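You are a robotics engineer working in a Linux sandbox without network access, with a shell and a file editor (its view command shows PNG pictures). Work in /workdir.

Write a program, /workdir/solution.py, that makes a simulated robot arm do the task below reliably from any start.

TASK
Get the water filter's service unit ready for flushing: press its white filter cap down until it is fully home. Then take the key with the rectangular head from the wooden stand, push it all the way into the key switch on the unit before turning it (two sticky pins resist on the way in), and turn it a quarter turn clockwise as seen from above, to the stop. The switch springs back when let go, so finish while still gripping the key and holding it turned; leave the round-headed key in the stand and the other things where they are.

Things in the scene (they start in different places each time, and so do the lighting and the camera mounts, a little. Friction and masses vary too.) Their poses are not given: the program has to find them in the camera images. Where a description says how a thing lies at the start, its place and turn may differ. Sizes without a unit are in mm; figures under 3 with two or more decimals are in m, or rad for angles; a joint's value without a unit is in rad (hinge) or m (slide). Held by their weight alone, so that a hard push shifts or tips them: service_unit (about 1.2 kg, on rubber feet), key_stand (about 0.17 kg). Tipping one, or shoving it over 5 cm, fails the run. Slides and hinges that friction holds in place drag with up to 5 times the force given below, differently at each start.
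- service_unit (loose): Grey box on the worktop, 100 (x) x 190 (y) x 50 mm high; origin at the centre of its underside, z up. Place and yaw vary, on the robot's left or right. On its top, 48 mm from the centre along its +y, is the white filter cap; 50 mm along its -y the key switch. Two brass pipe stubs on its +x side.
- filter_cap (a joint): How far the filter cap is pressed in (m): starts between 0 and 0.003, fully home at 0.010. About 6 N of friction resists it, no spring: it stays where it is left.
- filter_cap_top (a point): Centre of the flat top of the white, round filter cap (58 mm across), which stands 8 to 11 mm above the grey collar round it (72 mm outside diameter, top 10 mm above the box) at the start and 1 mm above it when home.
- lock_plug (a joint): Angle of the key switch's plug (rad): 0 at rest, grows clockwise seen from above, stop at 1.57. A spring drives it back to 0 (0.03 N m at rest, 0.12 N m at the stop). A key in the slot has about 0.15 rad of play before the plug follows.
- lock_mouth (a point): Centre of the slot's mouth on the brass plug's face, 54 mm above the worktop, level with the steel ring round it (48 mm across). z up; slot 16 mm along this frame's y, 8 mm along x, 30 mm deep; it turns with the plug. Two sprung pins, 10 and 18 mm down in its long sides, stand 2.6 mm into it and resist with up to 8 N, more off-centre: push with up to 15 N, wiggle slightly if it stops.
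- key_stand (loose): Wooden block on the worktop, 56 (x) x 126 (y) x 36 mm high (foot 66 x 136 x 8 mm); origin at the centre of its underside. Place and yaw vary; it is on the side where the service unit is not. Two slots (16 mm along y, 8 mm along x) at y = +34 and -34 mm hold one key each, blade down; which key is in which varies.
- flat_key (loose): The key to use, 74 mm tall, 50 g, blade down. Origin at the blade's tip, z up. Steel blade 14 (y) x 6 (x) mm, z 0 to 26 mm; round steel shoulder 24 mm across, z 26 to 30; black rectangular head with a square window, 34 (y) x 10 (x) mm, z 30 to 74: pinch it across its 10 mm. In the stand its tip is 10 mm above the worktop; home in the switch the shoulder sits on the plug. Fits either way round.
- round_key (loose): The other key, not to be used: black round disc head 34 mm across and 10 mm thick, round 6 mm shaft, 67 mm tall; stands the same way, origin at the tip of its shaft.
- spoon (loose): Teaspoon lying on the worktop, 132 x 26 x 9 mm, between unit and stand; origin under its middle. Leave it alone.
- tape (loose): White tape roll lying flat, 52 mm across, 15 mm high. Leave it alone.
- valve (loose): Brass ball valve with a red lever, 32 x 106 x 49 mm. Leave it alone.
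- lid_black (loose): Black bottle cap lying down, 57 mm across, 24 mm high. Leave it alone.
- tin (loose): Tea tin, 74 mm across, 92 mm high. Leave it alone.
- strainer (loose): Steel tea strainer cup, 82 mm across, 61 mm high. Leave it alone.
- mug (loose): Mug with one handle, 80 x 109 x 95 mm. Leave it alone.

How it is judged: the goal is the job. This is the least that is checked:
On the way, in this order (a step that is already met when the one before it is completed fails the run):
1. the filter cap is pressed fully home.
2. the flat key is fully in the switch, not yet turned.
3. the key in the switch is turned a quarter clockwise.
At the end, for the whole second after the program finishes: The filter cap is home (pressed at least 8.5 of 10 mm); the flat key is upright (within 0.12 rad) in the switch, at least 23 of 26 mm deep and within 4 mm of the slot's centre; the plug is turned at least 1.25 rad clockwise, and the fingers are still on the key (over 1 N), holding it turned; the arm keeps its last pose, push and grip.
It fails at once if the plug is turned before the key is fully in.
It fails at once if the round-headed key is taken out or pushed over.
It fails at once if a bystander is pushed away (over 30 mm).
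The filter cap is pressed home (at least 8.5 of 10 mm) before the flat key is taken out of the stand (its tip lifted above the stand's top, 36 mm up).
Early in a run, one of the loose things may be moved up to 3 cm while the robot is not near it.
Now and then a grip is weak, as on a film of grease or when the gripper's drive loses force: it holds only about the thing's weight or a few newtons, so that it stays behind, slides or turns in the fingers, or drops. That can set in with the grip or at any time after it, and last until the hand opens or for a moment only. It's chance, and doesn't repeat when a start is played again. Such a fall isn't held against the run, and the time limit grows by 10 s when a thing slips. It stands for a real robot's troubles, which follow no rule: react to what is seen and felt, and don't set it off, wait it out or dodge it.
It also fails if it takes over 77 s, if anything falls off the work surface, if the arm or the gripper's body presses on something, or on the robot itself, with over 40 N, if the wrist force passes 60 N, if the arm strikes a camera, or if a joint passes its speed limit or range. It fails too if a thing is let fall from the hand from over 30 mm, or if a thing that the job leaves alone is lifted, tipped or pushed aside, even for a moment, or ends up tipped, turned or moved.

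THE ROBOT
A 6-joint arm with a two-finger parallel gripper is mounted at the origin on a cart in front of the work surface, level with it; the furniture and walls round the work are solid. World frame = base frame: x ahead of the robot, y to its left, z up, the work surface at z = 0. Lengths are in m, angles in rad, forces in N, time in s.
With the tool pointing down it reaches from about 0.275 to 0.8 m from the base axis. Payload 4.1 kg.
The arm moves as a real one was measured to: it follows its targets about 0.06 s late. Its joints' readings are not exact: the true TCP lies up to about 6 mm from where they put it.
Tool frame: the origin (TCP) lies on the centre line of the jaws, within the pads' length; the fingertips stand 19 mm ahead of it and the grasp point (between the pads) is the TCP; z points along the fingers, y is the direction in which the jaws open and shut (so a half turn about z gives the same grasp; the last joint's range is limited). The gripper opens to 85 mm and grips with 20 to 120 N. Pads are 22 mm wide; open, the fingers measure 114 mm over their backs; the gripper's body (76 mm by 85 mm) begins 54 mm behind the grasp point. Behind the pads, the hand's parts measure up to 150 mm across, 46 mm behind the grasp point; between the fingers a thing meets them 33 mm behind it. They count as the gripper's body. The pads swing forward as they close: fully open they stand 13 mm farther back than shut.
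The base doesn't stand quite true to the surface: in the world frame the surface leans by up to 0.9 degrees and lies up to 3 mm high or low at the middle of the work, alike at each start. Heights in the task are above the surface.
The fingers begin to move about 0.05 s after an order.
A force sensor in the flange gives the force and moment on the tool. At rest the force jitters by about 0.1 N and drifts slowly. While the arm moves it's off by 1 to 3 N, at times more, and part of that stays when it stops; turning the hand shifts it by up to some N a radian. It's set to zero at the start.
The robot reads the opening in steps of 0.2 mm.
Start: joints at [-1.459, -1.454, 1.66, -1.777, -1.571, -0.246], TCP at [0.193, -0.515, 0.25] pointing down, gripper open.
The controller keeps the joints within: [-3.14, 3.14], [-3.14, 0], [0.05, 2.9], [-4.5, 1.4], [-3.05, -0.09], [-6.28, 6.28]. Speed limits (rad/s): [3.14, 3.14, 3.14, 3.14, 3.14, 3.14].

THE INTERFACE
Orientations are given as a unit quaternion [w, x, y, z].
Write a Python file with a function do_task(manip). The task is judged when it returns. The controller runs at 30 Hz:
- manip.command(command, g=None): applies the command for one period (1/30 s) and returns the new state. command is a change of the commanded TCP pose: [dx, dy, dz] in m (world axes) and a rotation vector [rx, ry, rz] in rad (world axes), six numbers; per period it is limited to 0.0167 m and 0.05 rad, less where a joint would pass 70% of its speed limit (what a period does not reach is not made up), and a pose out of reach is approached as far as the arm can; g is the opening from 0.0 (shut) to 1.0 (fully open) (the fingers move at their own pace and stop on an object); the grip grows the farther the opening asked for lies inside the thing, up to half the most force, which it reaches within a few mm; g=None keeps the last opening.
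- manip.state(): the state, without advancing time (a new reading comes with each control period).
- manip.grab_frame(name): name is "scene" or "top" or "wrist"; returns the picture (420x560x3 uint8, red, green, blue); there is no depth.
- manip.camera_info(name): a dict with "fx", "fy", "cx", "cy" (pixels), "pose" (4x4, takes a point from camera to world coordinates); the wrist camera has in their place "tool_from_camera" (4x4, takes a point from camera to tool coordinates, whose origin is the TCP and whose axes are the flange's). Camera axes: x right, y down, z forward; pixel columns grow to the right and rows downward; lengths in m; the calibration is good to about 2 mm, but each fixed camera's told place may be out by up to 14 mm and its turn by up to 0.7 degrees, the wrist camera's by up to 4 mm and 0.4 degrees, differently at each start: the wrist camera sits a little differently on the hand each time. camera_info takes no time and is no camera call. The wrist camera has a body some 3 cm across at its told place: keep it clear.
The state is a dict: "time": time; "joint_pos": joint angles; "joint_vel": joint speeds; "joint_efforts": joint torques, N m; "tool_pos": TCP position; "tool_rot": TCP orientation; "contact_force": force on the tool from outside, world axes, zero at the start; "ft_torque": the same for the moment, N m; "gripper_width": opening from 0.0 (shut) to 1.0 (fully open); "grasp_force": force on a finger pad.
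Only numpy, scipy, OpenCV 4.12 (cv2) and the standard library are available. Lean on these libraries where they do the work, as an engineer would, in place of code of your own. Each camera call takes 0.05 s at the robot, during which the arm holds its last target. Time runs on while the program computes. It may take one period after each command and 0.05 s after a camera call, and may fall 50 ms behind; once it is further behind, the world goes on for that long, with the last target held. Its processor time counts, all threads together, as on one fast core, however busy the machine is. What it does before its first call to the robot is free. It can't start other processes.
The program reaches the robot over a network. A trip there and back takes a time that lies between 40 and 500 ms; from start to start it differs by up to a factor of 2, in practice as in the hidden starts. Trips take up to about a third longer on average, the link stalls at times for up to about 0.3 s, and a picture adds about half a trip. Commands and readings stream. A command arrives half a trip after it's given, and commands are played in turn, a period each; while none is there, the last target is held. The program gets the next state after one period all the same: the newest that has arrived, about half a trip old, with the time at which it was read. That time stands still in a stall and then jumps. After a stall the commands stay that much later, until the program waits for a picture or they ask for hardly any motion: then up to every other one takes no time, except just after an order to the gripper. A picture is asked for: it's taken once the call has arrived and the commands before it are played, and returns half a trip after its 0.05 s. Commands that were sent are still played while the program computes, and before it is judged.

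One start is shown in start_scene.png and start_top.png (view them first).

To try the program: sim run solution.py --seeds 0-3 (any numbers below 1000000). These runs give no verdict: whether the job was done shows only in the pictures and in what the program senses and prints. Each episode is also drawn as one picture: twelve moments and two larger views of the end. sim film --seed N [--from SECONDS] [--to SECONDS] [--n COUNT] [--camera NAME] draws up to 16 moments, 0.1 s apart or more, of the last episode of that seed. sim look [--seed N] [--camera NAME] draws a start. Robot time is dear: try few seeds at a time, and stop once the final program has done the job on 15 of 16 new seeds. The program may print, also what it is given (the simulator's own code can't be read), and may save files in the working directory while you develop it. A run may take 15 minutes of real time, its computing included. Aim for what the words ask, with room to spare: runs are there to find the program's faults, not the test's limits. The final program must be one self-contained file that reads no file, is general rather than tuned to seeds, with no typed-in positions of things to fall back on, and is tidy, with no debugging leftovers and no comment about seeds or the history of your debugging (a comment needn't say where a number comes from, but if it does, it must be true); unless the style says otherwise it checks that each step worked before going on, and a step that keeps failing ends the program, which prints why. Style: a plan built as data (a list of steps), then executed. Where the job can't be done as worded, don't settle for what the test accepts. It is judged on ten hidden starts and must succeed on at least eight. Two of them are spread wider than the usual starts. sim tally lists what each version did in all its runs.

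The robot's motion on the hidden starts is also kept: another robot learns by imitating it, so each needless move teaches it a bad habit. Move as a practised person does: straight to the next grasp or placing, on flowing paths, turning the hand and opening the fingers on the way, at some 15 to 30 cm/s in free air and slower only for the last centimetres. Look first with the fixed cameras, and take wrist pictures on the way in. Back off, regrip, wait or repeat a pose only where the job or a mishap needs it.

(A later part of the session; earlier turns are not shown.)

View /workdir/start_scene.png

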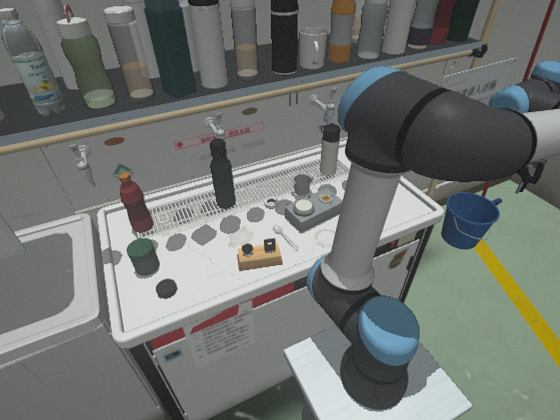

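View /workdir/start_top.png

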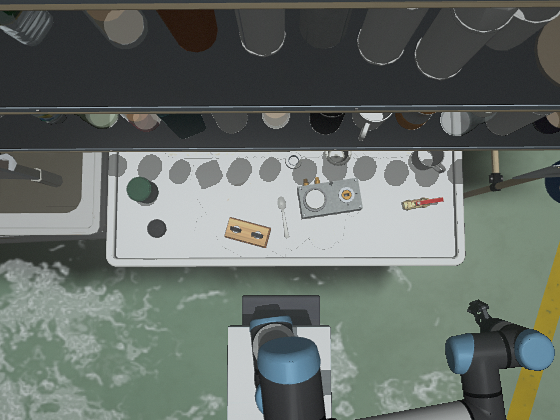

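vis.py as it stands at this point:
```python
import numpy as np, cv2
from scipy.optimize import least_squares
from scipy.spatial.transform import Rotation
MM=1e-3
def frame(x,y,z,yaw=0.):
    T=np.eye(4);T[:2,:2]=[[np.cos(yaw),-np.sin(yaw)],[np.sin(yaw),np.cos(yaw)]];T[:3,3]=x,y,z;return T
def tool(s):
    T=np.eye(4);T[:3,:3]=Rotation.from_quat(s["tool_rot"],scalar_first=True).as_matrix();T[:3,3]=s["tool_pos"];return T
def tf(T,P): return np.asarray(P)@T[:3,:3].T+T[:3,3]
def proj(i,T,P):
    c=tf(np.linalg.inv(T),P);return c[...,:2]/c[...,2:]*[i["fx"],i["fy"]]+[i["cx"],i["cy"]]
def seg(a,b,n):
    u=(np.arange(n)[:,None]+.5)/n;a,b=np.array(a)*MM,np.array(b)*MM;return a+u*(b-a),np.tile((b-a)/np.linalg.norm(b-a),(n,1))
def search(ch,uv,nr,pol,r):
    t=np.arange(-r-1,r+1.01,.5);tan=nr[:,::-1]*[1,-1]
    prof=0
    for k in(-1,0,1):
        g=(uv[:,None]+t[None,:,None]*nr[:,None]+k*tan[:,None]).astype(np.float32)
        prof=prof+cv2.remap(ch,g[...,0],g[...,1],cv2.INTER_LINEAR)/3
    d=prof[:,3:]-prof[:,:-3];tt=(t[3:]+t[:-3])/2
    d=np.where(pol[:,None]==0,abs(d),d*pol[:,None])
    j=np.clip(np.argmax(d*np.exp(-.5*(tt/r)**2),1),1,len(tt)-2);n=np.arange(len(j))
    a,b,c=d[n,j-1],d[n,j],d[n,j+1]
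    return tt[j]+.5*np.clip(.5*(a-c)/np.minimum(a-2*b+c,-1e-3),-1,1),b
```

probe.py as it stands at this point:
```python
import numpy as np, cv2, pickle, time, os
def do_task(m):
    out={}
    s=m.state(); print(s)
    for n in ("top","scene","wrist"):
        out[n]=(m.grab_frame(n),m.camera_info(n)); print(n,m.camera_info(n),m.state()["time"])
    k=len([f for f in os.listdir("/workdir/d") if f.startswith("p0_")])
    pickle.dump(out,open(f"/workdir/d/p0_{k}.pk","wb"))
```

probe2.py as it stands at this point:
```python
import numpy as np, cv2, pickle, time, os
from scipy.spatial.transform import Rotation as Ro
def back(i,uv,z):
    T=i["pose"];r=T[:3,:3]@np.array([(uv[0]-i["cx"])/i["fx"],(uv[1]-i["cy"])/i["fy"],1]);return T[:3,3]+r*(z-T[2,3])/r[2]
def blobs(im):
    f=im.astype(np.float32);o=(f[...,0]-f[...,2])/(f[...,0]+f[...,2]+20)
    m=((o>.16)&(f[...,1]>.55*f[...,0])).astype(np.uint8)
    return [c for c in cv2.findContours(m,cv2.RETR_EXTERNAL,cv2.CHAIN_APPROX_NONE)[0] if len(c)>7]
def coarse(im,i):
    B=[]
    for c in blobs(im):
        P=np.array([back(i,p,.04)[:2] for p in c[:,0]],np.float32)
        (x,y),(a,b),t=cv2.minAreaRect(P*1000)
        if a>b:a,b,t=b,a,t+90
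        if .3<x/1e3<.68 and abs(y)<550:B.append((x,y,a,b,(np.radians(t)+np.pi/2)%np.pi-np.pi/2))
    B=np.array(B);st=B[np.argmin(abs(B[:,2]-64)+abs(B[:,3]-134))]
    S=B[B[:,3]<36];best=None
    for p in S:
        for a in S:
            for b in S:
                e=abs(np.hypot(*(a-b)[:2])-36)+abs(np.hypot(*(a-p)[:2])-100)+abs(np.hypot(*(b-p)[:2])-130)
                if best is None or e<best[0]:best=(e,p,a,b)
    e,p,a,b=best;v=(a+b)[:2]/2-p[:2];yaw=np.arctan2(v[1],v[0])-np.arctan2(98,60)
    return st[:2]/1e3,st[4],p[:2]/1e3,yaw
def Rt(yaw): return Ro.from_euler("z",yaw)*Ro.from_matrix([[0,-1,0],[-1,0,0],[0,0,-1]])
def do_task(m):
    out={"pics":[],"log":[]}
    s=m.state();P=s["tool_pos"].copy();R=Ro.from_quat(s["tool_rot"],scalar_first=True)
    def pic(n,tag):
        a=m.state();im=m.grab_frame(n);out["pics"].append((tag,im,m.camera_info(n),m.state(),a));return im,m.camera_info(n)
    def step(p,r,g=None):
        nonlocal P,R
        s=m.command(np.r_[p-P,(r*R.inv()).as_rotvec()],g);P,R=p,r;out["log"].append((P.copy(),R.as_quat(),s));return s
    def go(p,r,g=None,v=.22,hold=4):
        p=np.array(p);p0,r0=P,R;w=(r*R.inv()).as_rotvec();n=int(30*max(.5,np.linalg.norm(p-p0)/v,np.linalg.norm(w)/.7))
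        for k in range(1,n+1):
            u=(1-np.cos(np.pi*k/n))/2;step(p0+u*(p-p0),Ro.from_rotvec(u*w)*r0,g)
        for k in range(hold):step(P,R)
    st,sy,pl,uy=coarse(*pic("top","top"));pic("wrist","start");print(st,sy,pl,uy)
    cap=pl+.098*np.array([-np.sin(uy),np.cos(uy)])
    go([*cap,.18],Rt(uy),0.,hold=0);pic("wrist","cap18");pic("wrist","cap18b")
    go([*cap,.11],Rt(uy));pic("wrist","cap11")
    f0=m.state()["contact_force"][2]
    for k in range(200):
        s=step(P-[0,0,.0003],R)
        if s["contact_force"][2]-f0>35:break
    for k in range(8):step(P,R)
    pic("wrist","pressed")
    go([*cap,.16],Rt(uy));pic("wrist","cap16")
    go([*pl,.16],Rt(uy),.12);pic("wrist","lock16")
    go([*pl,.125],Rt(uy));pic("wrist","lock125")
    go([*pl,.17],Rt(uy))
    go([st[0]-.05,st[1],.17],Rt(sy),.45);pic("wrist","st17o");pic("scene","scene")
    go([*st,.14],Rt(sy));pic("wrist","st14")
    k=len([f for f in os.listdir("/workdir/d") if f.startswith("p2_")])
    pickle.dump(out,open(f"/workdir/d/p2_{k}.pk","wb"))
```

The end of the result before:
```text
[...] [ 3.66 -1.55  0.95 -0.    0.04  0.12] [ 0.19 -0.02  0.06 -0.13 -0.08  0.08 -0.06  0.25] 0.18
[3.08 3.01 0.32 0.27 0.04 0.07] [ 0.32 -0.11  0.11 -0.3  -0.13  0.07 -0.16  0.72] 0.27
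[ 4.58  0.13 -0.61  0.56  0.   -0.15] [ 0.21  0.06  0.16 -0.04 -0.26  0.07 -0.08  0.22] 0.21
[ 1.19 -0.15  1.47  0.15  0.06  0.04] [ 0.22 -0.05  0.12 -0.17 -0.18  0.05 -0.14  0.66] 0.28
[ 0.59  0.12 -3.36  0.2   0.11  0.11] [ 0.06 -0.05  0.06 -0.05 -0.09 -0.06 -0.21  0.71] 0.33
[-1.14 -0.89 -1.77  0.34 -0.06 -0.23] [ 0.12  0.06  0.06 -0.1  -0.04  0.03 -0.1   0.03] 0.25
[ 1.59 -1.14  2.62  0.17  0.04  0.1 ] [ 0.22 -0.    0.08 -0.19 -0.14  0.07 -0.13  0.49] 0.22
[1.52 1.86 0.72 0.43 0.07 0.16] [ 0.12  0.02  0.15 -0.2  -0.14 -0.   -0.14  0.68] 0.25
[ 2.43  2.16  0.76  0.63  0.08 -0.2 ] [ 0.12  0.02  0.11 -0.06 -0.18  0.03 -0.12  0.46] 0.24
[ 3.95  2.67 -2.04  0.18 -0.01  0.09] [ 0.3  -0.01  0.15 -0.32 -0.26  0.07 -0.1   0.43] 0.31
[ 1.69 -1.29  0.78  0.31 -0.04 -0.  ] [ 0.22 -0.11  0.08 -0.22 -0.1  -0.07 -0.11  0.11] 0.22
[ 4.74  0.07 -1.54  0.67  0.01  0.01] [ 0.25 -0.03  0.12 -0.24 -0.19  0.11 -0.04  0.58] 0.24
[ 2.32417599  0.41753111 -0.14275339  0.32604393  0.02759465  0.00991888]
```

```bash
cd /workdir; cat > t2.py <<'E'
from vis import *
import pickle
from probe2 import coarse
def poly(V,z,n):
    E=[seg((*a,z),(*b,z),n) for a,b in zip(V,np.roll(V,-1,0))];return np.vstack([e[0] for e in E]),np.vstack([e[1] for e in E])
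def circ(c,r,z,n): return poly(np.array(c)+r/np.cos(np.pi/n)*np.c_[np.cos(np.arange(n)*2*np.pi/n),np.sin(np.arange(n)*2*np.pi/n)],z,1)
M=[poly(np.array([[50,95],[-50,95],[-50,-95],[50,-95]]),50,30),circ((0,-50),24,54,40)]
P,T=np.vstack([e[0] for e in M]),np.vstack([e[1] for e in M])
outs=[]
for k in range(2):
  d=pickle.load(open(f"d/p2_{k}.pk","rb"));st,sy,pl,uy=coarse(*d["pics"][0][1:3]);x=None
  for tag,im,i,s,_ in d["pics"][2:9]:
    C=tool(s)@i["tool_from_camera"];f32=im.astype(np.float32);g=f32.mean(2)
    if x is None:
        o=(f32[...,0]-f32[...,2])/(f32[...,0]+f32[...,2]+20)>.2;o[130:]=0;v,u=np.nonzero(o);from probe2 import back
        pl=back(dict(i,pose=C),(u.mean(),v.mean()),.054)[:2];x=np.r_[pl+.05*np.array([-np.sin(uy),np.cos(uy)]),0,uy]
    for r in(8,6,4,2,2):
        F=frame(*x);uv=proj(i,C,tf(F,P));dd=proj(i,C,tf(F,P+T*1e-3))-uv;dd/=np.linalg.norm(dd,axis=1)[:,None];nr=dd[:,::-1]*[-1,1]
        o,b=search(g,uv,nr,np.zeros(len(P)),r);tg=uv+o[:,None]*nr;ok=(uv[:,1]>4)&((uv[:,1]<245)|((abs(uv[:,0]-255)>50)&(uv[:,1]<290)))&(b>4)
        f=lambda x:((proj(i,C,tf(frame(*x),P))-tg)*nr).sum(1)[ok]
        x=least_squares(f,x,loss="cauchy",f_scale=r/4,x_scale=[1e-3,1e-3,1e-3,.01]).x
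    e=np.full(len(P),np.nan);e[ok]=f(x)
    print(tag,(tf(frame(*x),[0,-.05,.054])*1e3).round(2),x[3].round(4),np.round([np.nanmedian(a) for a in np.split(e,[30,60,90,120])],2))
    if tag in("cap18","pressed","lock16"):
        gx,gy=np.meshgrid(np.arange(-60,60,.2)+.1,np.arange(-110,10,.2)+.1);G=np.stack([gx,gy,gx*0+(54 if tag=="pressed" else 50)],-1)*MM
        uv=proj(i,C,tf(frame(*x),G)).astype(np.float32);outs.append(cv2.remap(im,uv[...,0],uv[...,1],cv2.INTER_CUBIC))
cv2.imwrite("pics/a.png",np.vstack([np.hstack(outs[:3]),np.hstack(outs[3:])])[...,::-1])
E
python3 t2.py 2>&1 | grep -v -i warn
```

View /workdir/pics/a.png

```text
  print(tag,(tf(frame(*x),[0,-.05,.054])*1e3).round(2),x[3].round(4),np.round([np.nanmedian(a) for a in np.split(e,[30,60,90,120])],2))
cap18 [522.94 102.1   46.01] 0.0563 [ 1.09  0.05   nan  0.05 -1.01]
cap18b [522.76 101.59  46.2 ] 0.0563 [ 0.75  0.04   nan  0.03 -1.02]
cap11 [522.91 101.86  49.32] 0.0556 [  nan  0.01   nan  0.02 -0.26]
pressed [522.9  101.89  49.94] 0.0558 [  nan  0.02   nan  0.06 -0.34]
cap16 [522.61 101.66  46.82] 0.0568 [ 0.83  0.02   nan  0.04 -0.98]
lock16 [522.07  98.73  46.29] 0.0572 [  nan -0.05 -0.01  0.04  1.13]
lock125 [522.26  97.8   47.84] 0.0583 [  nan -0.02 -0.04  0.03  0.26]
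cap18 [ 462.48 -287.17   38.45] -0.2225 [-0.91  0.17 -0.08  0.14 -1.69]
cap18b [ 461.84 -288.16   38.73] -0.2205 [-0.88  0.19 -0.16  0.17 -1.6 ]
cap11 [ 462.27 -290.49   41.22] -0.2202 [  nan  0.03   nan  0.03 -0.33]
pressed [ 463.27 -288.11   41.95] -0.2224 [  nan -0.08   nan  0.03 -0.52]
cap16 [ 463.93 -292.77   39.99] -0.2212 [-0.94 -0.15   nan  0.07 -0.19]
lock16 [ 466.   -300.36   60.94] -0.1797 [  nan -0.03  0.05 -0.11  0.09]
lock125 [ 466.61 -300.75   51.38] -0.2136 [  nan -0.75 -1.27   nan -0.13]
```

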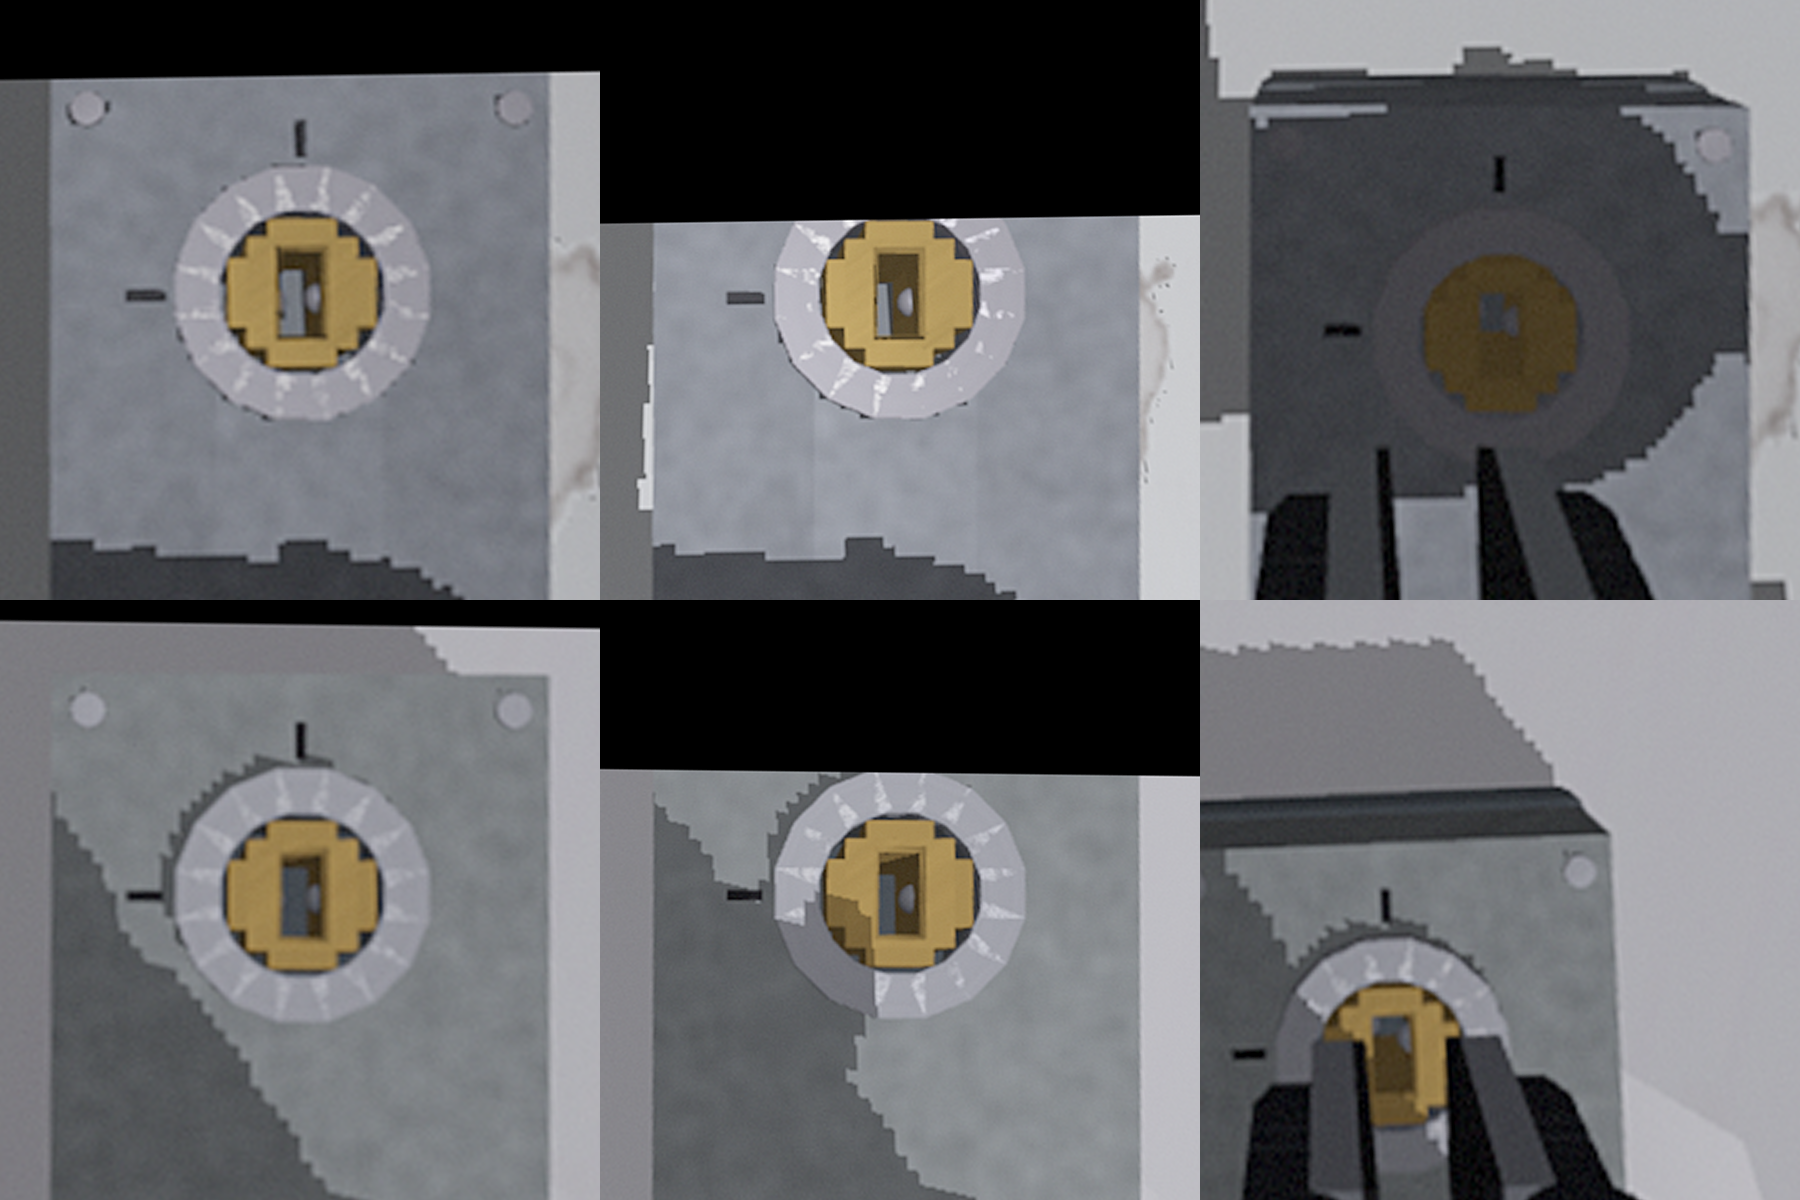

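```bash
cd /workdir; python3 - <<'E'
s=open("probe2.py").read()
a=s.index("    go([*cap,.18]");b=s.index("    k=len(")
s=s[:a]+'''    def view(c,yaw,z,off,tag,g=None):
        go([*(c+off*np.array([np.sin(yaw),-np.cos(yaw)])),z],Rt(yaw),g,v=.3,hold=6);pic("wrist",tag)
    mid=(pl+cap)/2
    view(mid,uy,.2,-.02,"u",1.);view(pl,uy,.11,-.06,"u");view(pl,uy,.15,0,"u")
    view(pl,uy-1.3,.15,-.03,"u");view(pl,uy+.9,.16,-.03,"u")
    go([*(pl+[-.03,0]),.17],Rt(uy))
    view(st+[-.02,0],sy,.17,-.04,"s");view(st,sy,.12,-.02,"s");view(st,sy-1.2,.14,-.02,"s")
'''+s[b:].replace("p2_","p3_")
open("probe3.py","w").write(s)
E
for s in 9 5 1; do sim run probe3.py --seeds $s | head -2; done
python3 - <<'E'
import pickle,cv2,numpy as np
t=[p[1] for k in range(3) for p in pickle.load(open(f"/workdir/d/p3_{k}.pk","rb"))["pics"][2:]]
cv2.imwrite("/workdir/pics/a.png",cv2.resize(np.vstack([np.hstack(t[i:i+4]) for i in range(0,24,4)])[...,::-1],None,fx=.75,fy=.75,interpolation=cv2.INTER_AREA))
E
```

View /workdir/pics/a.png

```text
seed 9: stopped at 6.50 s: the arm or the gripper's body pressed on something with over 40 N (arm wrist2 on rack_right_c4) (6.5 s)
  peaks (forces smoothed over 0.04 s; joint_speed as a share of its limit): {'wrist_N': 1.98, 'joint_speed': 0.44}
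seed 5: ran (16.94 s)
  peaks (forces smoothed over 0.04 s; joint_speed as a share of its limit): {'wrist_N': 2.71, 'joint_speed': 0.5}
seed 1: ran (16.73 s)
  peaks (forces smoothed over 0.04 s; joint_speed as a share of its limit): {'wrist_N': 2.79, 'joint_speed': 0.42}
Traceback (most recent call last):
  File "<stdin>", line 2, in <module>
FileNotFoundError: [Errno 2] No such file or directory: '/workdir/d/p3_2.pk'
```

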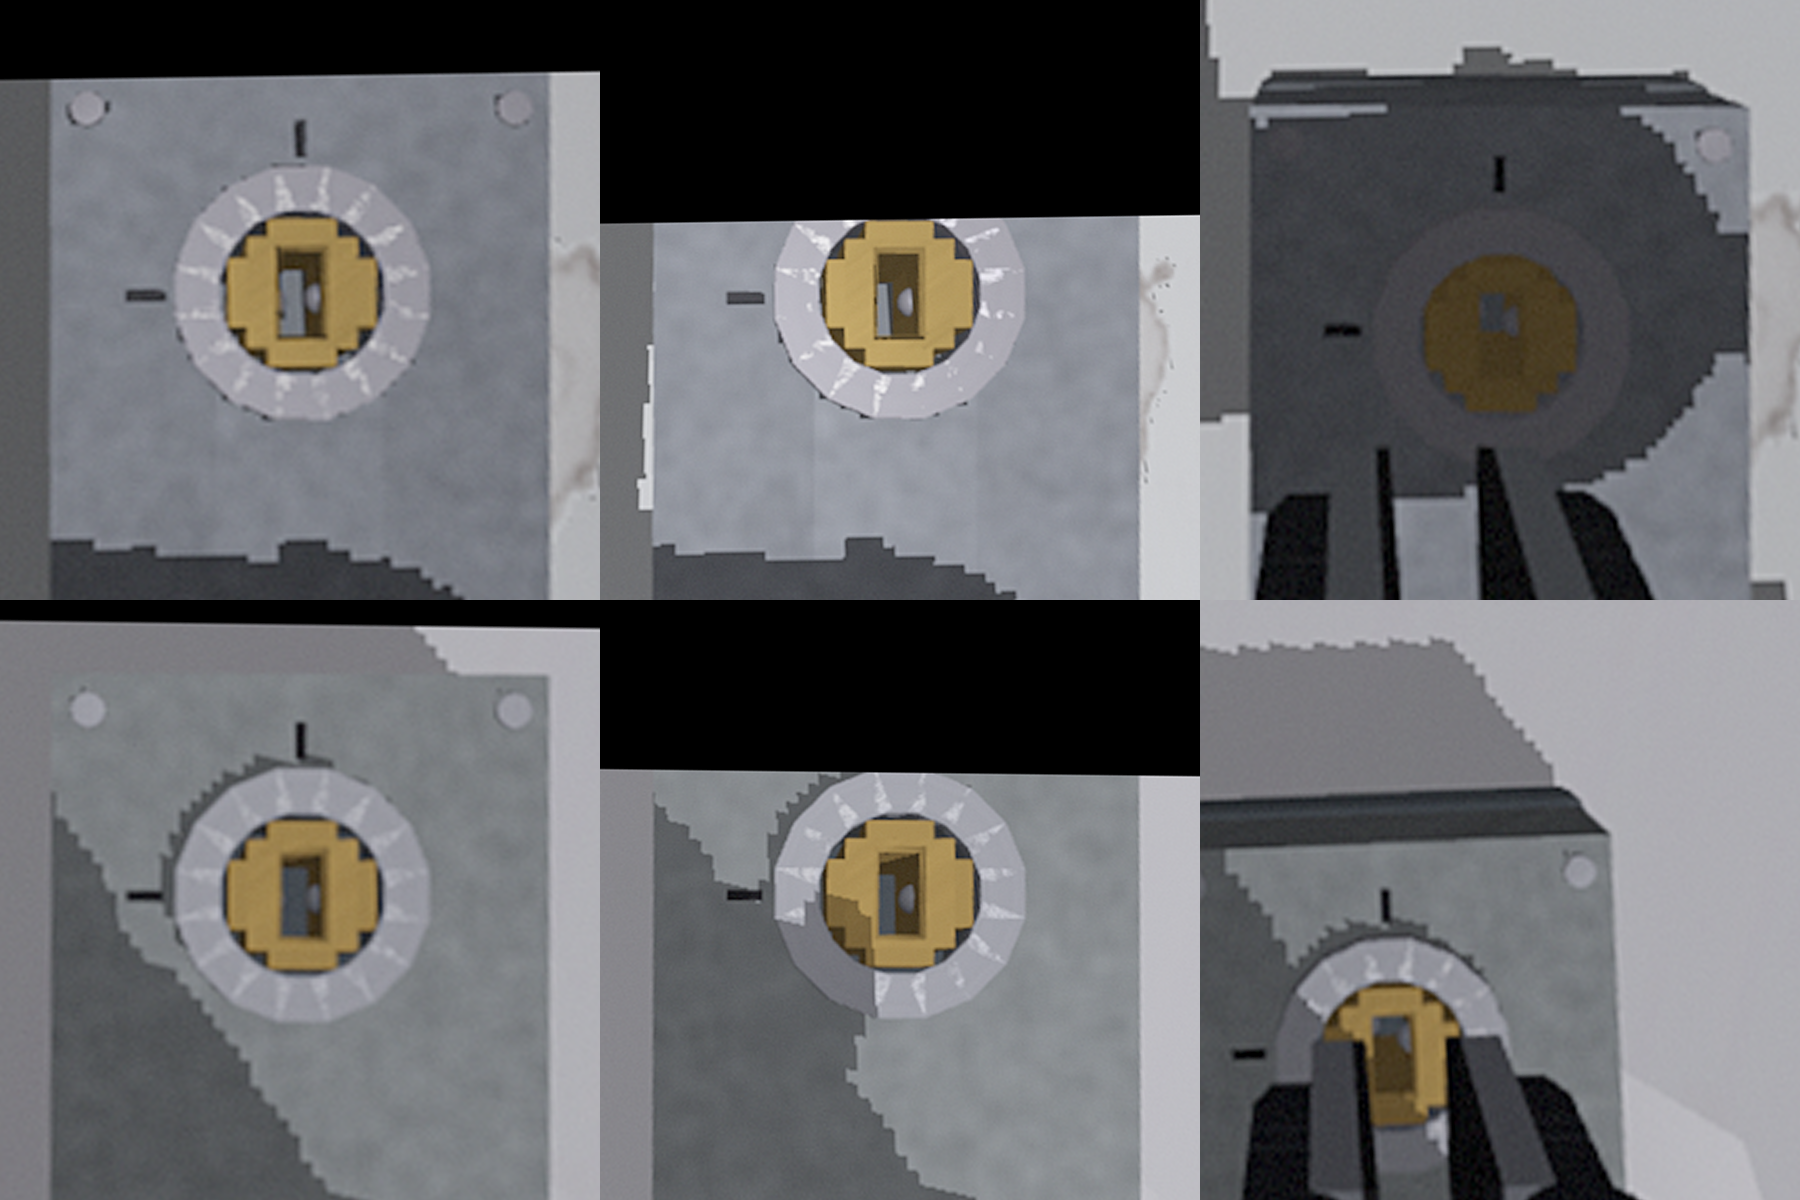

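```bash
cd /workdir; sim film --seed 9 --from 4.5 --to 6.5 --n 6; ls -t pics | head -3;python3 - <<'E'
import pickle,cv2,numpy as np
D=[pickle.load(open(f"/workdir/d/p3_{k}.pk","rb")) for k in range(2)]
for d in D:
  for p in d["pics"]: print(p[0],p[3]["time"],p[3]["tool_pos"].round(3))
t=[p[1] for d in D for p in d["pics"][2:]]
cv2.imwrite("/workdir/pics/a.png",cv2.resize(np.vstack([np.hstack(t[i:i+4]) for i in range(0,16,4)])[...,::-1],None,fx=.75,fy=.75,interpolation=cv2.INTER_AREA))
E
```

View /workdir/pics/a.png

```text
picture: /workdir/pics/part_0_9.png
part_0_9.png
film_17_1.png
film_16_5.png
top 0.1 [ 0.193 -0.515  0.25 ]
start 0.225 [ 0.193 -0.515  0.25 ]
u 3.1167 [0.467 0.208 0.2  ]
u 3.9417 [0.466 0.199 0.11 ]
u 4.7667 [0.46  0.139 0.15 ]
u 6.925 [0.49  0.144 0.15 ]
u 10.375 [0.439 0.16  0.16 ]
s 12.7667 [ 0.467 -0.066  0.17 ]
s 13.5917 [ 0.488 -0.085  0.12 ]
s 15.6167 [ 0.507 -0.097  0.14 ]
top 0.1 [ 0.193 -0.515  0.25 ]
start 0.225 [ 0.193 -0.515  0.25 ]
u 2.9167 [0.48 0.14 0.2 ]
u 3.75 [0.482 0.131 0.11 ]
u 4.575 [0.495 0.073 0.15 ]
u 6.7333 [0.522 0.087 0.15 ]
u 10.1917 [0.468 0.086 0.16 ]
s 12.55 [ 0.479 -0.122  0.17 ]
s 13.375 [ 0.503 -0.142  0.12 ]
s 15.4083 [ 0.524 -0.151  0.14 ]
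```

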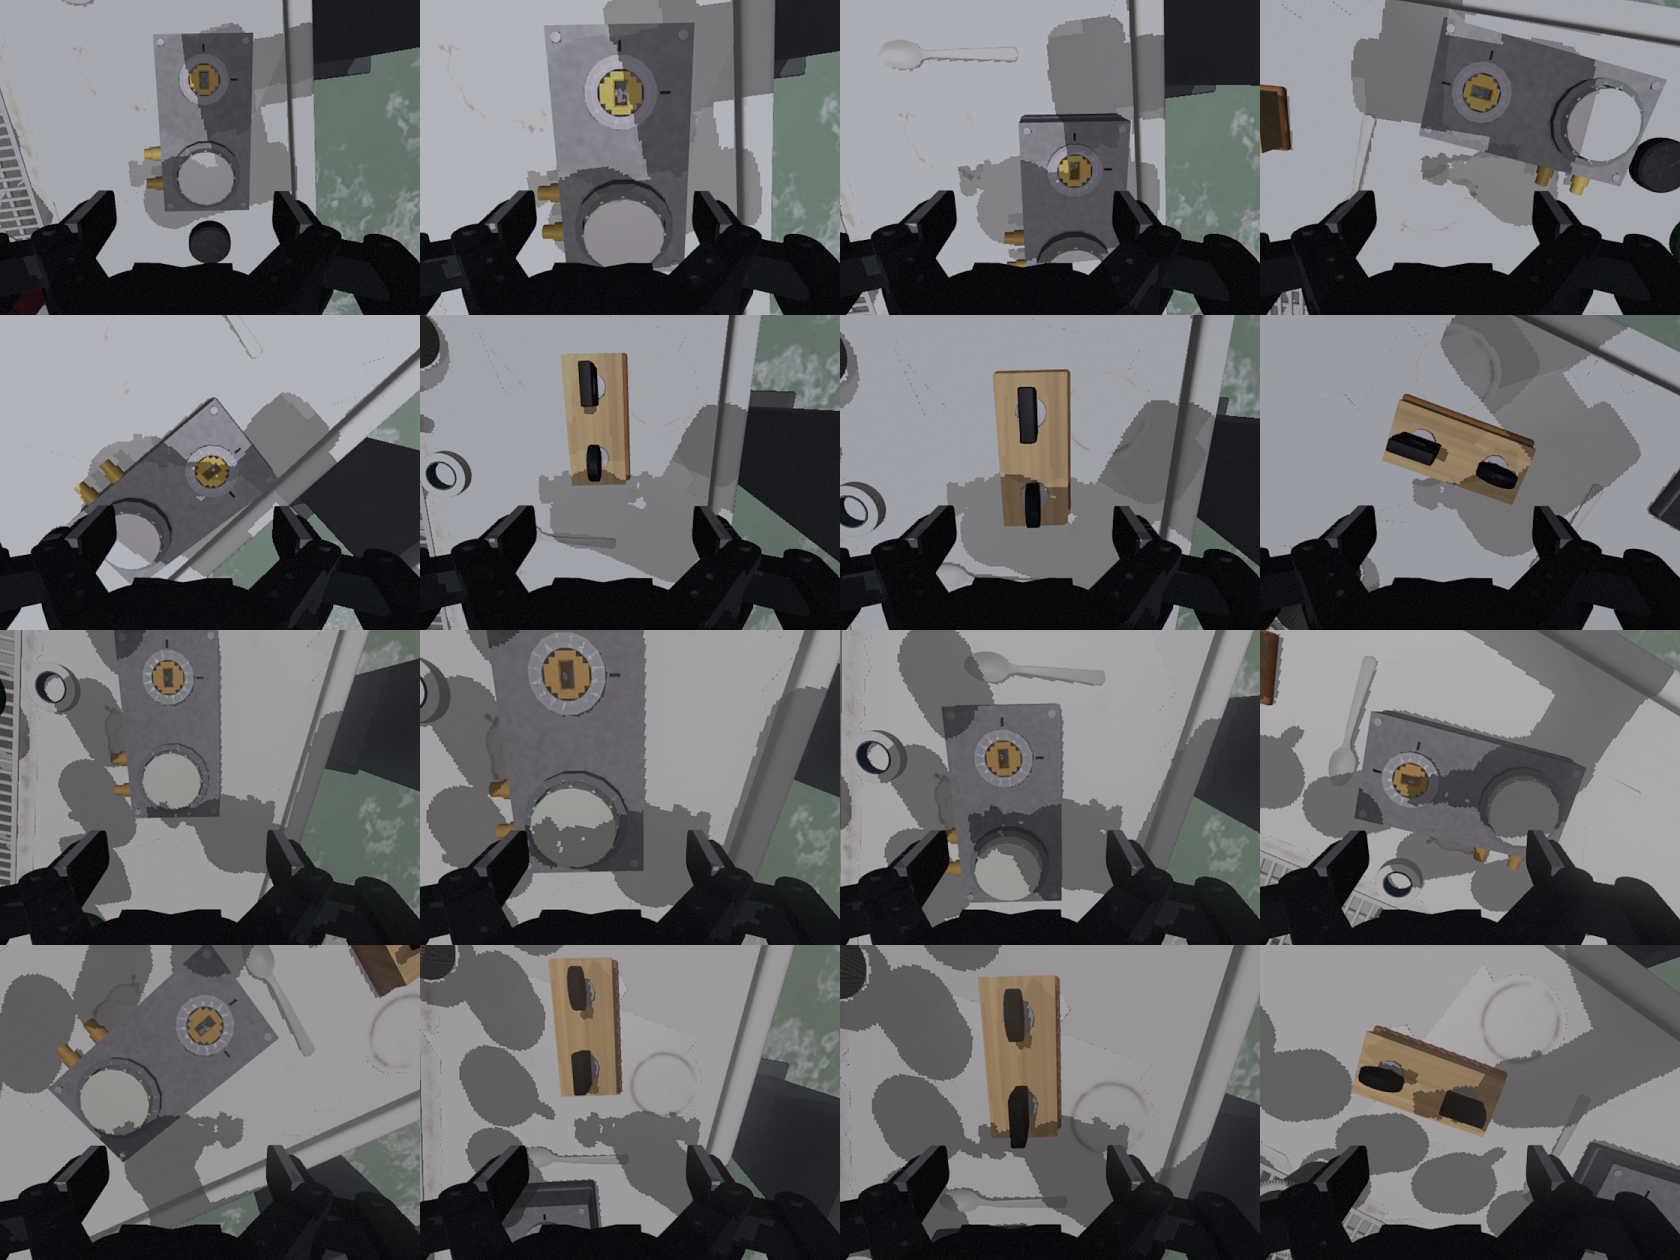

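View /workdir/pics/part_0_9.png

```bash
cd /workdir; sim run probe.py --seeds 9 | head -1; python3 - <<'E'
import pickle,sys;sys.path.insert(0,"/workdir")
from probe2 import *
print(coarse(*pickle.load(open(f"/workdir/d/p0_12.pk","rb"))["top"]))
# shelf edge: dark shelf -> bright worktop boundary in the top view
for k in range(12):
    d=pickle.load(open(f"/workdir/d/p0_{k}.pk","rb"));im,i=d["top"];g=im.astype(np.float32)
    o=(g[...,0]-g[...,2])[125:175]
    r=[]
    for u in(180,380):
        v=125+np.argmax(o[:,u-8:u+8].mean(1));r.append([back(i,(u,v),z)[0].round(3) for z in(.41,.45)])
    print(k,np.array(r).ravel())
E
```

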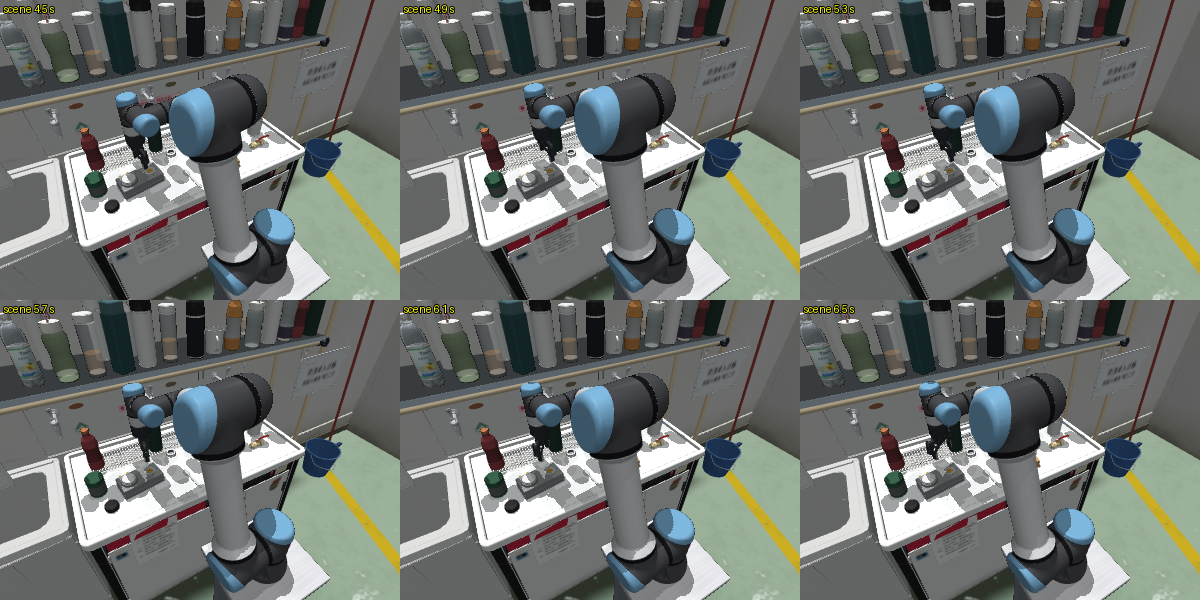

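```text
seed 9: ran (1.65 s)
(array([ 0.46923828, -0.13790044]), np.float64(-0.08528094284900778), array([0.54954803, 0.19996797]), np.float64(0.13709207210982988))
0 [0.628 0.62  0.624 0.616]
1 [0.607 0.599 0.606 0.599]
2 [0.63  0.622 0.628 0.62 ]
3 [0.619 0.611 0.62  0.612]
4 [0.694 0.683 0.604 0.597]
5 [0.617 0.609 0.614 0.606]
6 [0.614 0.606 0.617 0.609]
7 [0.616 0.609 0.619 0.611]
8 [0.619 0.611 0.617 0.608]
9 [0.618 0.611 0.615 0.607]
10 [0.633 0.625 0.63  0.621]
11 [0.602 0.594 0.602 0.594]
```

```bash
cd /workdir; cat > ba.py <<'E'
from vis import *
import pickle,sys
from probe2 import coarse,back
def cat(E): return [np.concatenate(a) for a in zip(*E)]
def poly(V,z,n,ch,pol,keep=None):
    E=[seg((*a,z),(*b,z),n) for k,(a,b) in enumerate(zip(V,np.roll(V,-1,0))) if keep is None or k in keep];P,T=cat(E);return P,T,np.full(len(P),ch),np.full(len(P),pol)
def circ(c,r,z,n,ch,pol): return poly(np.array(c)+r/np.cos(np.pi/n)*np.c_[np.cos(np.arange(n)*2*np.pi/n),np.sin(np.arange(n)*2*np.pi/n)],z,1,ch,pol)
def rect(c,a,b): return np.array(c)+np.array([[a,b],[-a,b],[-a,-b],[a,-b]])
names="bx by ring pf mr ml mw sx sy sr collar zm".split();g0=np.array([48,93,24,14.5,30,3.5,1,41,86,3.2,36,50.3])
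def model(g):
    bx,by,ring,pf,mr,ml,mw,sx,sy,sr,col,zm=g;L=(0,-50)
    E=[poly(rect((0,0),bx,by),50,24,0,0),circ(L,ring,54,32,0,0),poly(rect(L,pf,5),54,5,1,-1,(1,3)),poly(rect(L,5,pf),54,5,1,-1,(0,2)),
       poly(rect((-mr,-50),ml,mw),zm,3,0,1),poly(rect((0,-50-mr),mw,ml),zm,3,0,1),circ((0,48),col,60,32,0,0)]+[circ((a*sx,b*sy),sr,51,8,0,-1) for a in(1,-1) for b in(1,-1)]
    return cat(E)+[np.concatenate([np.full(len(e[0]),k) for k,e in enumerate(E)])]
def cam(i,x):
    C=i["tool_from_camera"].copy();C[:3,3]+=x[:3]*MM
    C[:3,:3]=Rotation.from_rotvec(np.radians(x[3:])).as_matrix()@C[:3,:3];return C
def pr(i,C,P,k):
    c=tf(np.linalg.inv(C),P);n=c[:,:2]/c[:,2:];n=n*(1+k[3]*(n**2).sum(1,keepdims=True))
    return n*i["fx"]*(1+k[0]/100)+[i["cx"]+k[1],i["cy"]+k[2]]
def measure(im,i,C,F,M,r,k):
    P,T,ch,pol,_=M;f=im.astype(np.float32);uv=pr(i,C,tf(F,P),k);d=pr(i,C,tf(F,P+T*1e-4),k)-uv;d/=np.linalg.norm(d,axis=1)[:,None];nr=d[:,::-1]*[-1,1]
    o,b=np.where(ch==0,search(f.mean(2),uv,nr,pol,r),search(f[...,0]-f[...,2],uv,nr,pol,r))
    ok=(uv[:,1]>4)&(uv[:,1]<243)&(uv[:,0]>4)&(uv[:,0]<555)&(b>5);return uv+o[:,None]*nr,nr,ok
if __name__=="__main__":
  S=[];k0=np.zeros(4)
  for n in("p3_0","p3_1","p2_0","p2_1"):
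    d=pickle.load(open(f"d/{n}.pk","rb"));st,sy,pl,uy=coarse(*d["pics"][0][1:3]);V=[p for p in d["pics"] if p[0] in("u","cap18b","cap11","cap16","lock16","lock125")];X=[]
    M=model(g0)
    for tag,im,i,s,_ in V:
        C=tool(s)@i["tool_from_camera"];f32=im.astype(np.float32)
        o=((f32[...,0]-f32[...,2])/(f32[...,0]+f32[...,2]+20)>.2).astype(np.uint8);_,_,stt,cen=cv2.connectedComponentsWithStats(o)
        c=[back(dict(i,pose=C),q,.054)[:2] for q,a in zip(cen[1:],stt[1:,4]) if a>200];q=min(c,key=lambda q:np.linalg.norm(q-pl))
        x=np.r_[q+.05*np.array([-np.sin(uy),np.cos(uy)]),0,uy] if not(X and tag.startswith("lock")) else X[-1].copy()
        for r in(8,6,4,3,2,2):
            tg,nr,ok=measure(im,i,C,frame(*x),M,r,k0)
            x=least_squares(lambda x:((pr(i,C,tf(frame(*x),M[0]),k0)-tg)*nr).sum(1)[ok],x,loss="cauchy",f_scale=r/4,x_scale=[1e-3,1e-3,1e-3,.01]).x
        X.append(x);print(n,tag,(tf(frame(*x),[0,-.05,.054])*1e3).round(2),x[3].round(4));S.append((n,im,i,s,tg,nr,ok,x))
  N=sorted(set(s[0] for s in S))
  def f(p,det=False):
    g,k,Z=p[:12],p[12:16],p[16:].reshape(4,12);P=model(g)[0];R=[]
    for n,im,i,s,tg,nr,ok,x in S:
        z=Z[N.index(n)];F=frame(*(z[:3]*MM),np.radians(z[3]));F[:3,:3]=Rotation.from_rotvec(np.radians([z[4],z[5],0])).as_matrix()@F[:3,:3]
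        e=((pr(i,tool(s)@cam(i,z[6:]),tf(F,P),k)-tg)*nr).sum(1);R.append(np.where(ok,e,np.nan) if det else e[ok])
    if det:return R
    return np.concatenate(R+[(Z[:,6:]/[2,2,2,.2,.2,.2]*.3).ravel(),Z[:,4:6].ravel()*.3,k*W])
  for W in(np.array([100,100,100,1e4]),np.array([.3,.1,.1,1])):
    p=np.r_[g0,k0,np.concatenate([np.r_[[s for s in S if s[0]==n][0][7]*[1e3,1e3,1e3,57.3],np.zeros(8)] for n in N])]
    p=least_squares(f,p,loss="soft_l1",f_scale=1,max_nfev=15,x_scale="jac").x
    r=least_squares(f,p,loss="cauchy",f_scale=.4,max_nfev=25,x_scale="jac");p=r.x;print("cost",r.cost,dict(zip(names,p[:12].round(2).tolist())),p[12:16].round(3))
    np.set_printoptions(suppress=True,linewidth=150);print(N);print(p[16:].reshape(4,12).round(2));print([round(float(np.nanmedian(abs(e))),2) for e in f(p,True)])
E
OMP_NUM_THREADS=1 python3 ba.py
```

```text
p3_0 u [455.65 139.42  51.9 ] -0.0931
p3_0 u [456.09 139.55  52.11] -0.0934
p3_0 u [429.11 150.93  51.45] -0.0922
p3_0 u [428.32 154.12  52.96] -0.0925
p3_0 u [431.65 150.55  51.92] -0.0914
p3_1 u [530.73  50.45  54.83] 0.2428
p3_1 u [530.88  50.21  55.08] 0.2412
p3_1 u [529.97  50.01  55.16] 0.2455
p3_1 u [531.38  46.17  54.45] 0.2438
p3_1 u [527.45  51.16  54.77] 0.2435
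p2_0 cap18b [521.6  101.59  56.25] 0.0566
p2_0 cap11 [521.76 101.56  56.51] 0.0562
p2_0 cap16 [521.42 101.6   55.95] 0.0568
p2_0 lock16 [520.5  101.55  56.  ] 0.0598
p2_0 lock125 [520.59 101.38  56.07] 0.0616
p2_1 cap18b [ 461.01 -287.87   48.4 ] -0.2194
p2_1 cap11 [ 461.69 -288.27   48.75] -0.2199
p2_1 cap16 [ 452.41 -262.61   48.24] -0.2201
p2_1 lock16 [ 451.63 -262.4    48.49] -0.2202
p2_1 lock125 [ 451.84 -262.8    48.71] -0.2195
cost 431.6087153272863 {'bx': 47.99, 'by': 92.93, 'ring': 24.12, 'pf': 14.23, 'mr': 29.94, 'ml': 3.47, 'mw': 0.94, 'sx': 40.93, 'sy': 85.86, 'sr': 3.11, 'collar': 36.16, 'zm': 50.72} [-0.  0. -0.  0.]
['p2_0', 'p2_1', 'p3_0', 'p3_1']
[[ 520.81  151.44    2.14    2.71    0.46   -1.05   -0.01   -0.07    0.19    0.22    0.05    0.64]
 [ 457.63 -282.98   -0.94  -20.8   -30.99    9.77   -0.     -0.02    0.01   -0.77    3.81    7.18]
 [ 479.39  199.89   -3.51  -30.7    -2.56   -0.89  -24.23   16.33   -0.      2.77   -0.05   25.38]
 [ 517.02   96.2     0.76   13.23    0.53   -0.71    1.46    3.83   -0.01    0.12    0.14    0.76]]
[0.23, 0.28, 17.28, 0.11, 26.99, 0.17, 0.17, 0.19, 0.13, 0.12, 0.22, 0.19, 0.23, 0.18, 0.21, 5.64, 5.12, 23.26, 0.76, 0.21]
cost 412.1530881164656 {'bx': 48.0, 'by': 92.89, 'ring': 24.12, 'pf': 14.24, 'mr': 29.94, 'ml': 3.47, 'mw': 0.96, 'sx': 40.89, 'sy': 85.83, 'sr': 3.11, 'collar': 36.16, 'zm': 50.63} [ 0.137  2.97  -0.291 -0.   ]
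['p2_0', 'p2_1', 'p3_0', 'p3_1']
[[ 519.67  151.49    1.85    2.72    0.39   -0.76   -0.07    0.84   -0.05   -0.23    0.09    0.53]
 [ 475.78 -239.18  -12.36  -21.07   -8.04    3.77    1.35    3.14   -2.87   -0.13    1.86    8.88]
 [ 476.33  203.21   -2.38  -26.79   -1.7    -0.89  -24.08   15.08   -0.6     1.93   -0.07   21.45]
 [ 516.8    96.14    0.49   13.25    0.42   -0.42    1.46    4.07   -0.17   -0.26    0.2     0.67]]
[0.17, 0.18, 15.24, 0.11, 26.18, 0.18, 0.15, 0.18, 0.1, 0.13, 0.21, 0.17, 0.24, 0.2, 0.19, 13.01, 14.57, 15.43, 0.44, 0.55]
```

```bash
cd /workdir; cat > ba2.py <<'E'
from ba import *
exec(open("t1.py").read().split("def cam")[0].split("ims=")[1].split("\n",1)[1])
np.set_printoptions(suppress=True,linewidth=150)
S=[];k0=np.zeros(4);G=np.array([48,93,24.1,14.25,30,3.5,.95,41,86,3.1,36.15,50.6]);M=model(G);N=["p3_0","p3_1","p2_0","p2_1"];objs=[];starts=[]
for n in N:
    d=pickle.load(open(f"d/{n}.pk","rb"));st,sy,pl,uy=coarse(*d["pics"][0][1:3]);V=[p for p in d["pics"] if p[0] in("u","cap18b","cap11","cap16","lock16","lock125")];X=[];starts.append(d["pics"][1][1:3])
    for tag,im,i,s,_ in V:
        C=tool(s)@i["tool_from_camera"];f32=im.astype(np.float32)
        o=((f32[...,0]-f32[...,2])/(f32[...,0]+f32[...,2]+20)>.2).astype(np.uint8);_,_,stt,cen=cv2.connectedComponentsWithStats(o)
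        c=[back(dict(i,pose=C),q,.054)[:2] for q,a in zip(cen[1:],stt[1:,4]) if a>200];q=min(c,key=lambda q:np.linalg.norm(q-pl))
        x=np.r_[q+.05*np.array([-np.sin(uy),np.cos(uy)]),0,uy] if not(X and tag.startswith("lock")) else X[-1].copy()
        for r in(8,6,4,3,2,2):
            tg,nr,ok=measure(im,i,C,frame(*x),M,r,k0)
            x=least_squares(lambda x:((pr(i,C,tf(frame(*x),M[0]),k0)-tg)*nr).sum(1)[ok],x,loss="cauchy",f_scale=r/4,x_scale=[1e-3,1e-3,1e-3,.01]).x
        if not X or np.linalg.norm(x[:2]-X[-1][:2])>.015: objs.append(x*[1e3,1e3,1e3,57.3])
        X.append(x);S.append((N.index(n),len(objs)-1,i,s,tg,nr,ok))
def f(p,det=False):
    k,tl,Z,O=p[:4],p[4:12].reshape(4,2),p[12:36].reshape(4,6),p[36:].reshape(-1,4);R=[]
    for n,o,i,s,tg,nr,ok in S:
        z=O[o];F=frame(*(z[:3]*MM),np.radians(z[3]));F[:3,:3]=Rotation.from_rotvec(np.radians([*tl[n],0])).as_matrix()@F[:3,:3]
        R.append(((pr(i,tool(s)@cam(i,Z[n]),tf(F,M[0]),k)-tg)*nr).sum(1)[ok])
    if det:return R
    return np.concatenate(R+[(Z/[2,2,2,.2,.2,.2]*.3).ravel(),tl.ravel()*.3,k*W])
for W in(np.array([100,100,100,1e4]),np.array([.3,.3,.3,1])):
    p=np.r_[np.zeros(36),np.ravel(objs)]
    p=least_squares(f,p,loss="soft_l1",f_scale=1,max_nfev=15,x_scale="jac").x
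    r=least_squares(f,p,loss="cauchy",f_scale=.4,max_nfev=25,x_scale="jac");p=r.x;print("cost",r.cost,p[:4].round(3));print(np.c_[p[4:12].reshape(4,2),p[12:36].reshape(4,6)].round(2));print([round(float(np.median(abs(e))),2) for e in f(p,True)])
P,T=pads(42.4,5.31,10.88,43.39,2.78,2.83)
for im,i in starts:
    x=np.zeros(6)
    for r in(14,8,4,2,2):
        C=cam(i,x);uv=proj(i,C,P);d=proj(i,C,P+T*1e-3)-uv;d/=np.linalg.norm(d,axis=1)[:,None];nr=d[:,::-1]*[-1,1]
        o,b=search(im.astype(np.float32).mean(2),uv,nr,np.ones(len(P)),r);tg=uv+o[:,None]*nr
        x=least_squares(lambda x:np.r_[((proj(i,cam(i,x),P)-tg)*nr).sum(1),x[3:]*10],x,loss="soft_l1",f_scale=r/6).x
    print(x.round(2))
E
OMP_NUM_THREADS=1 python3 ba2.py
```

```text
cost 86.00310339314593 [-0.  0.  0.  0.]
[[ 0.33 -0.71 -2.13  0.1  -0.    0.28 -0.08  0.36]
 [ 0.53 -0.72  1.45  3.83 -0.01  0.12  0.14  0.76]
 [ 0.45 -1.03 -0.   -0.09  0.19  0.22  0.05  0.64]
 [ 0.25 -0.83  0.01 -0.06  0.    0.63  0.18  0.5 ]]
[0.12, 0.12, 0.18, 0.08, 0.2, 0.18, 0.18, 0.19, 0.12, 0.13, 0.21, 0.18, 0.24, 0.19, 0.18, 0.15, 0.13, 0.13, 0.13, 0.21]
cost 84.73905877742325 [-0.189  1.379  0.162 -0.001]
[[ 0.53 -0.6  -2.13  0.13 -0.    0.07 -0.14  0.34]
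 [ 0.52 -0.56  1.43  3.84 -0.   -0.08  0.09  0.71]
 [ 0.46 -0.88 -0.01 -0.09  0.19 -0.01  0.    0.58]
 [ 0.32 -0.7   0.   -0.06 -0.    0.41  0.12  0.44]]
[0.11, 0.12, 0.17, 0.09, 0.2, 0.18, 0.17, 0.2, 0.1, 0.12, 0.21, 0.18, 0.23, 0.18, 0.17, 0.15, 0.14, 0.14, 0.14, 0.23]
[-1.24 -1.18 -1.9   0.21 -0.   -0.24]
[ 3.18  2.55  0.25  0.1   0.   -0.  ]
[ 1.32 -0.45  1.48  0.04  0.   -0.01]
[ 4.79 -0.28 -1.58  0.53  0.   -0.02]
```

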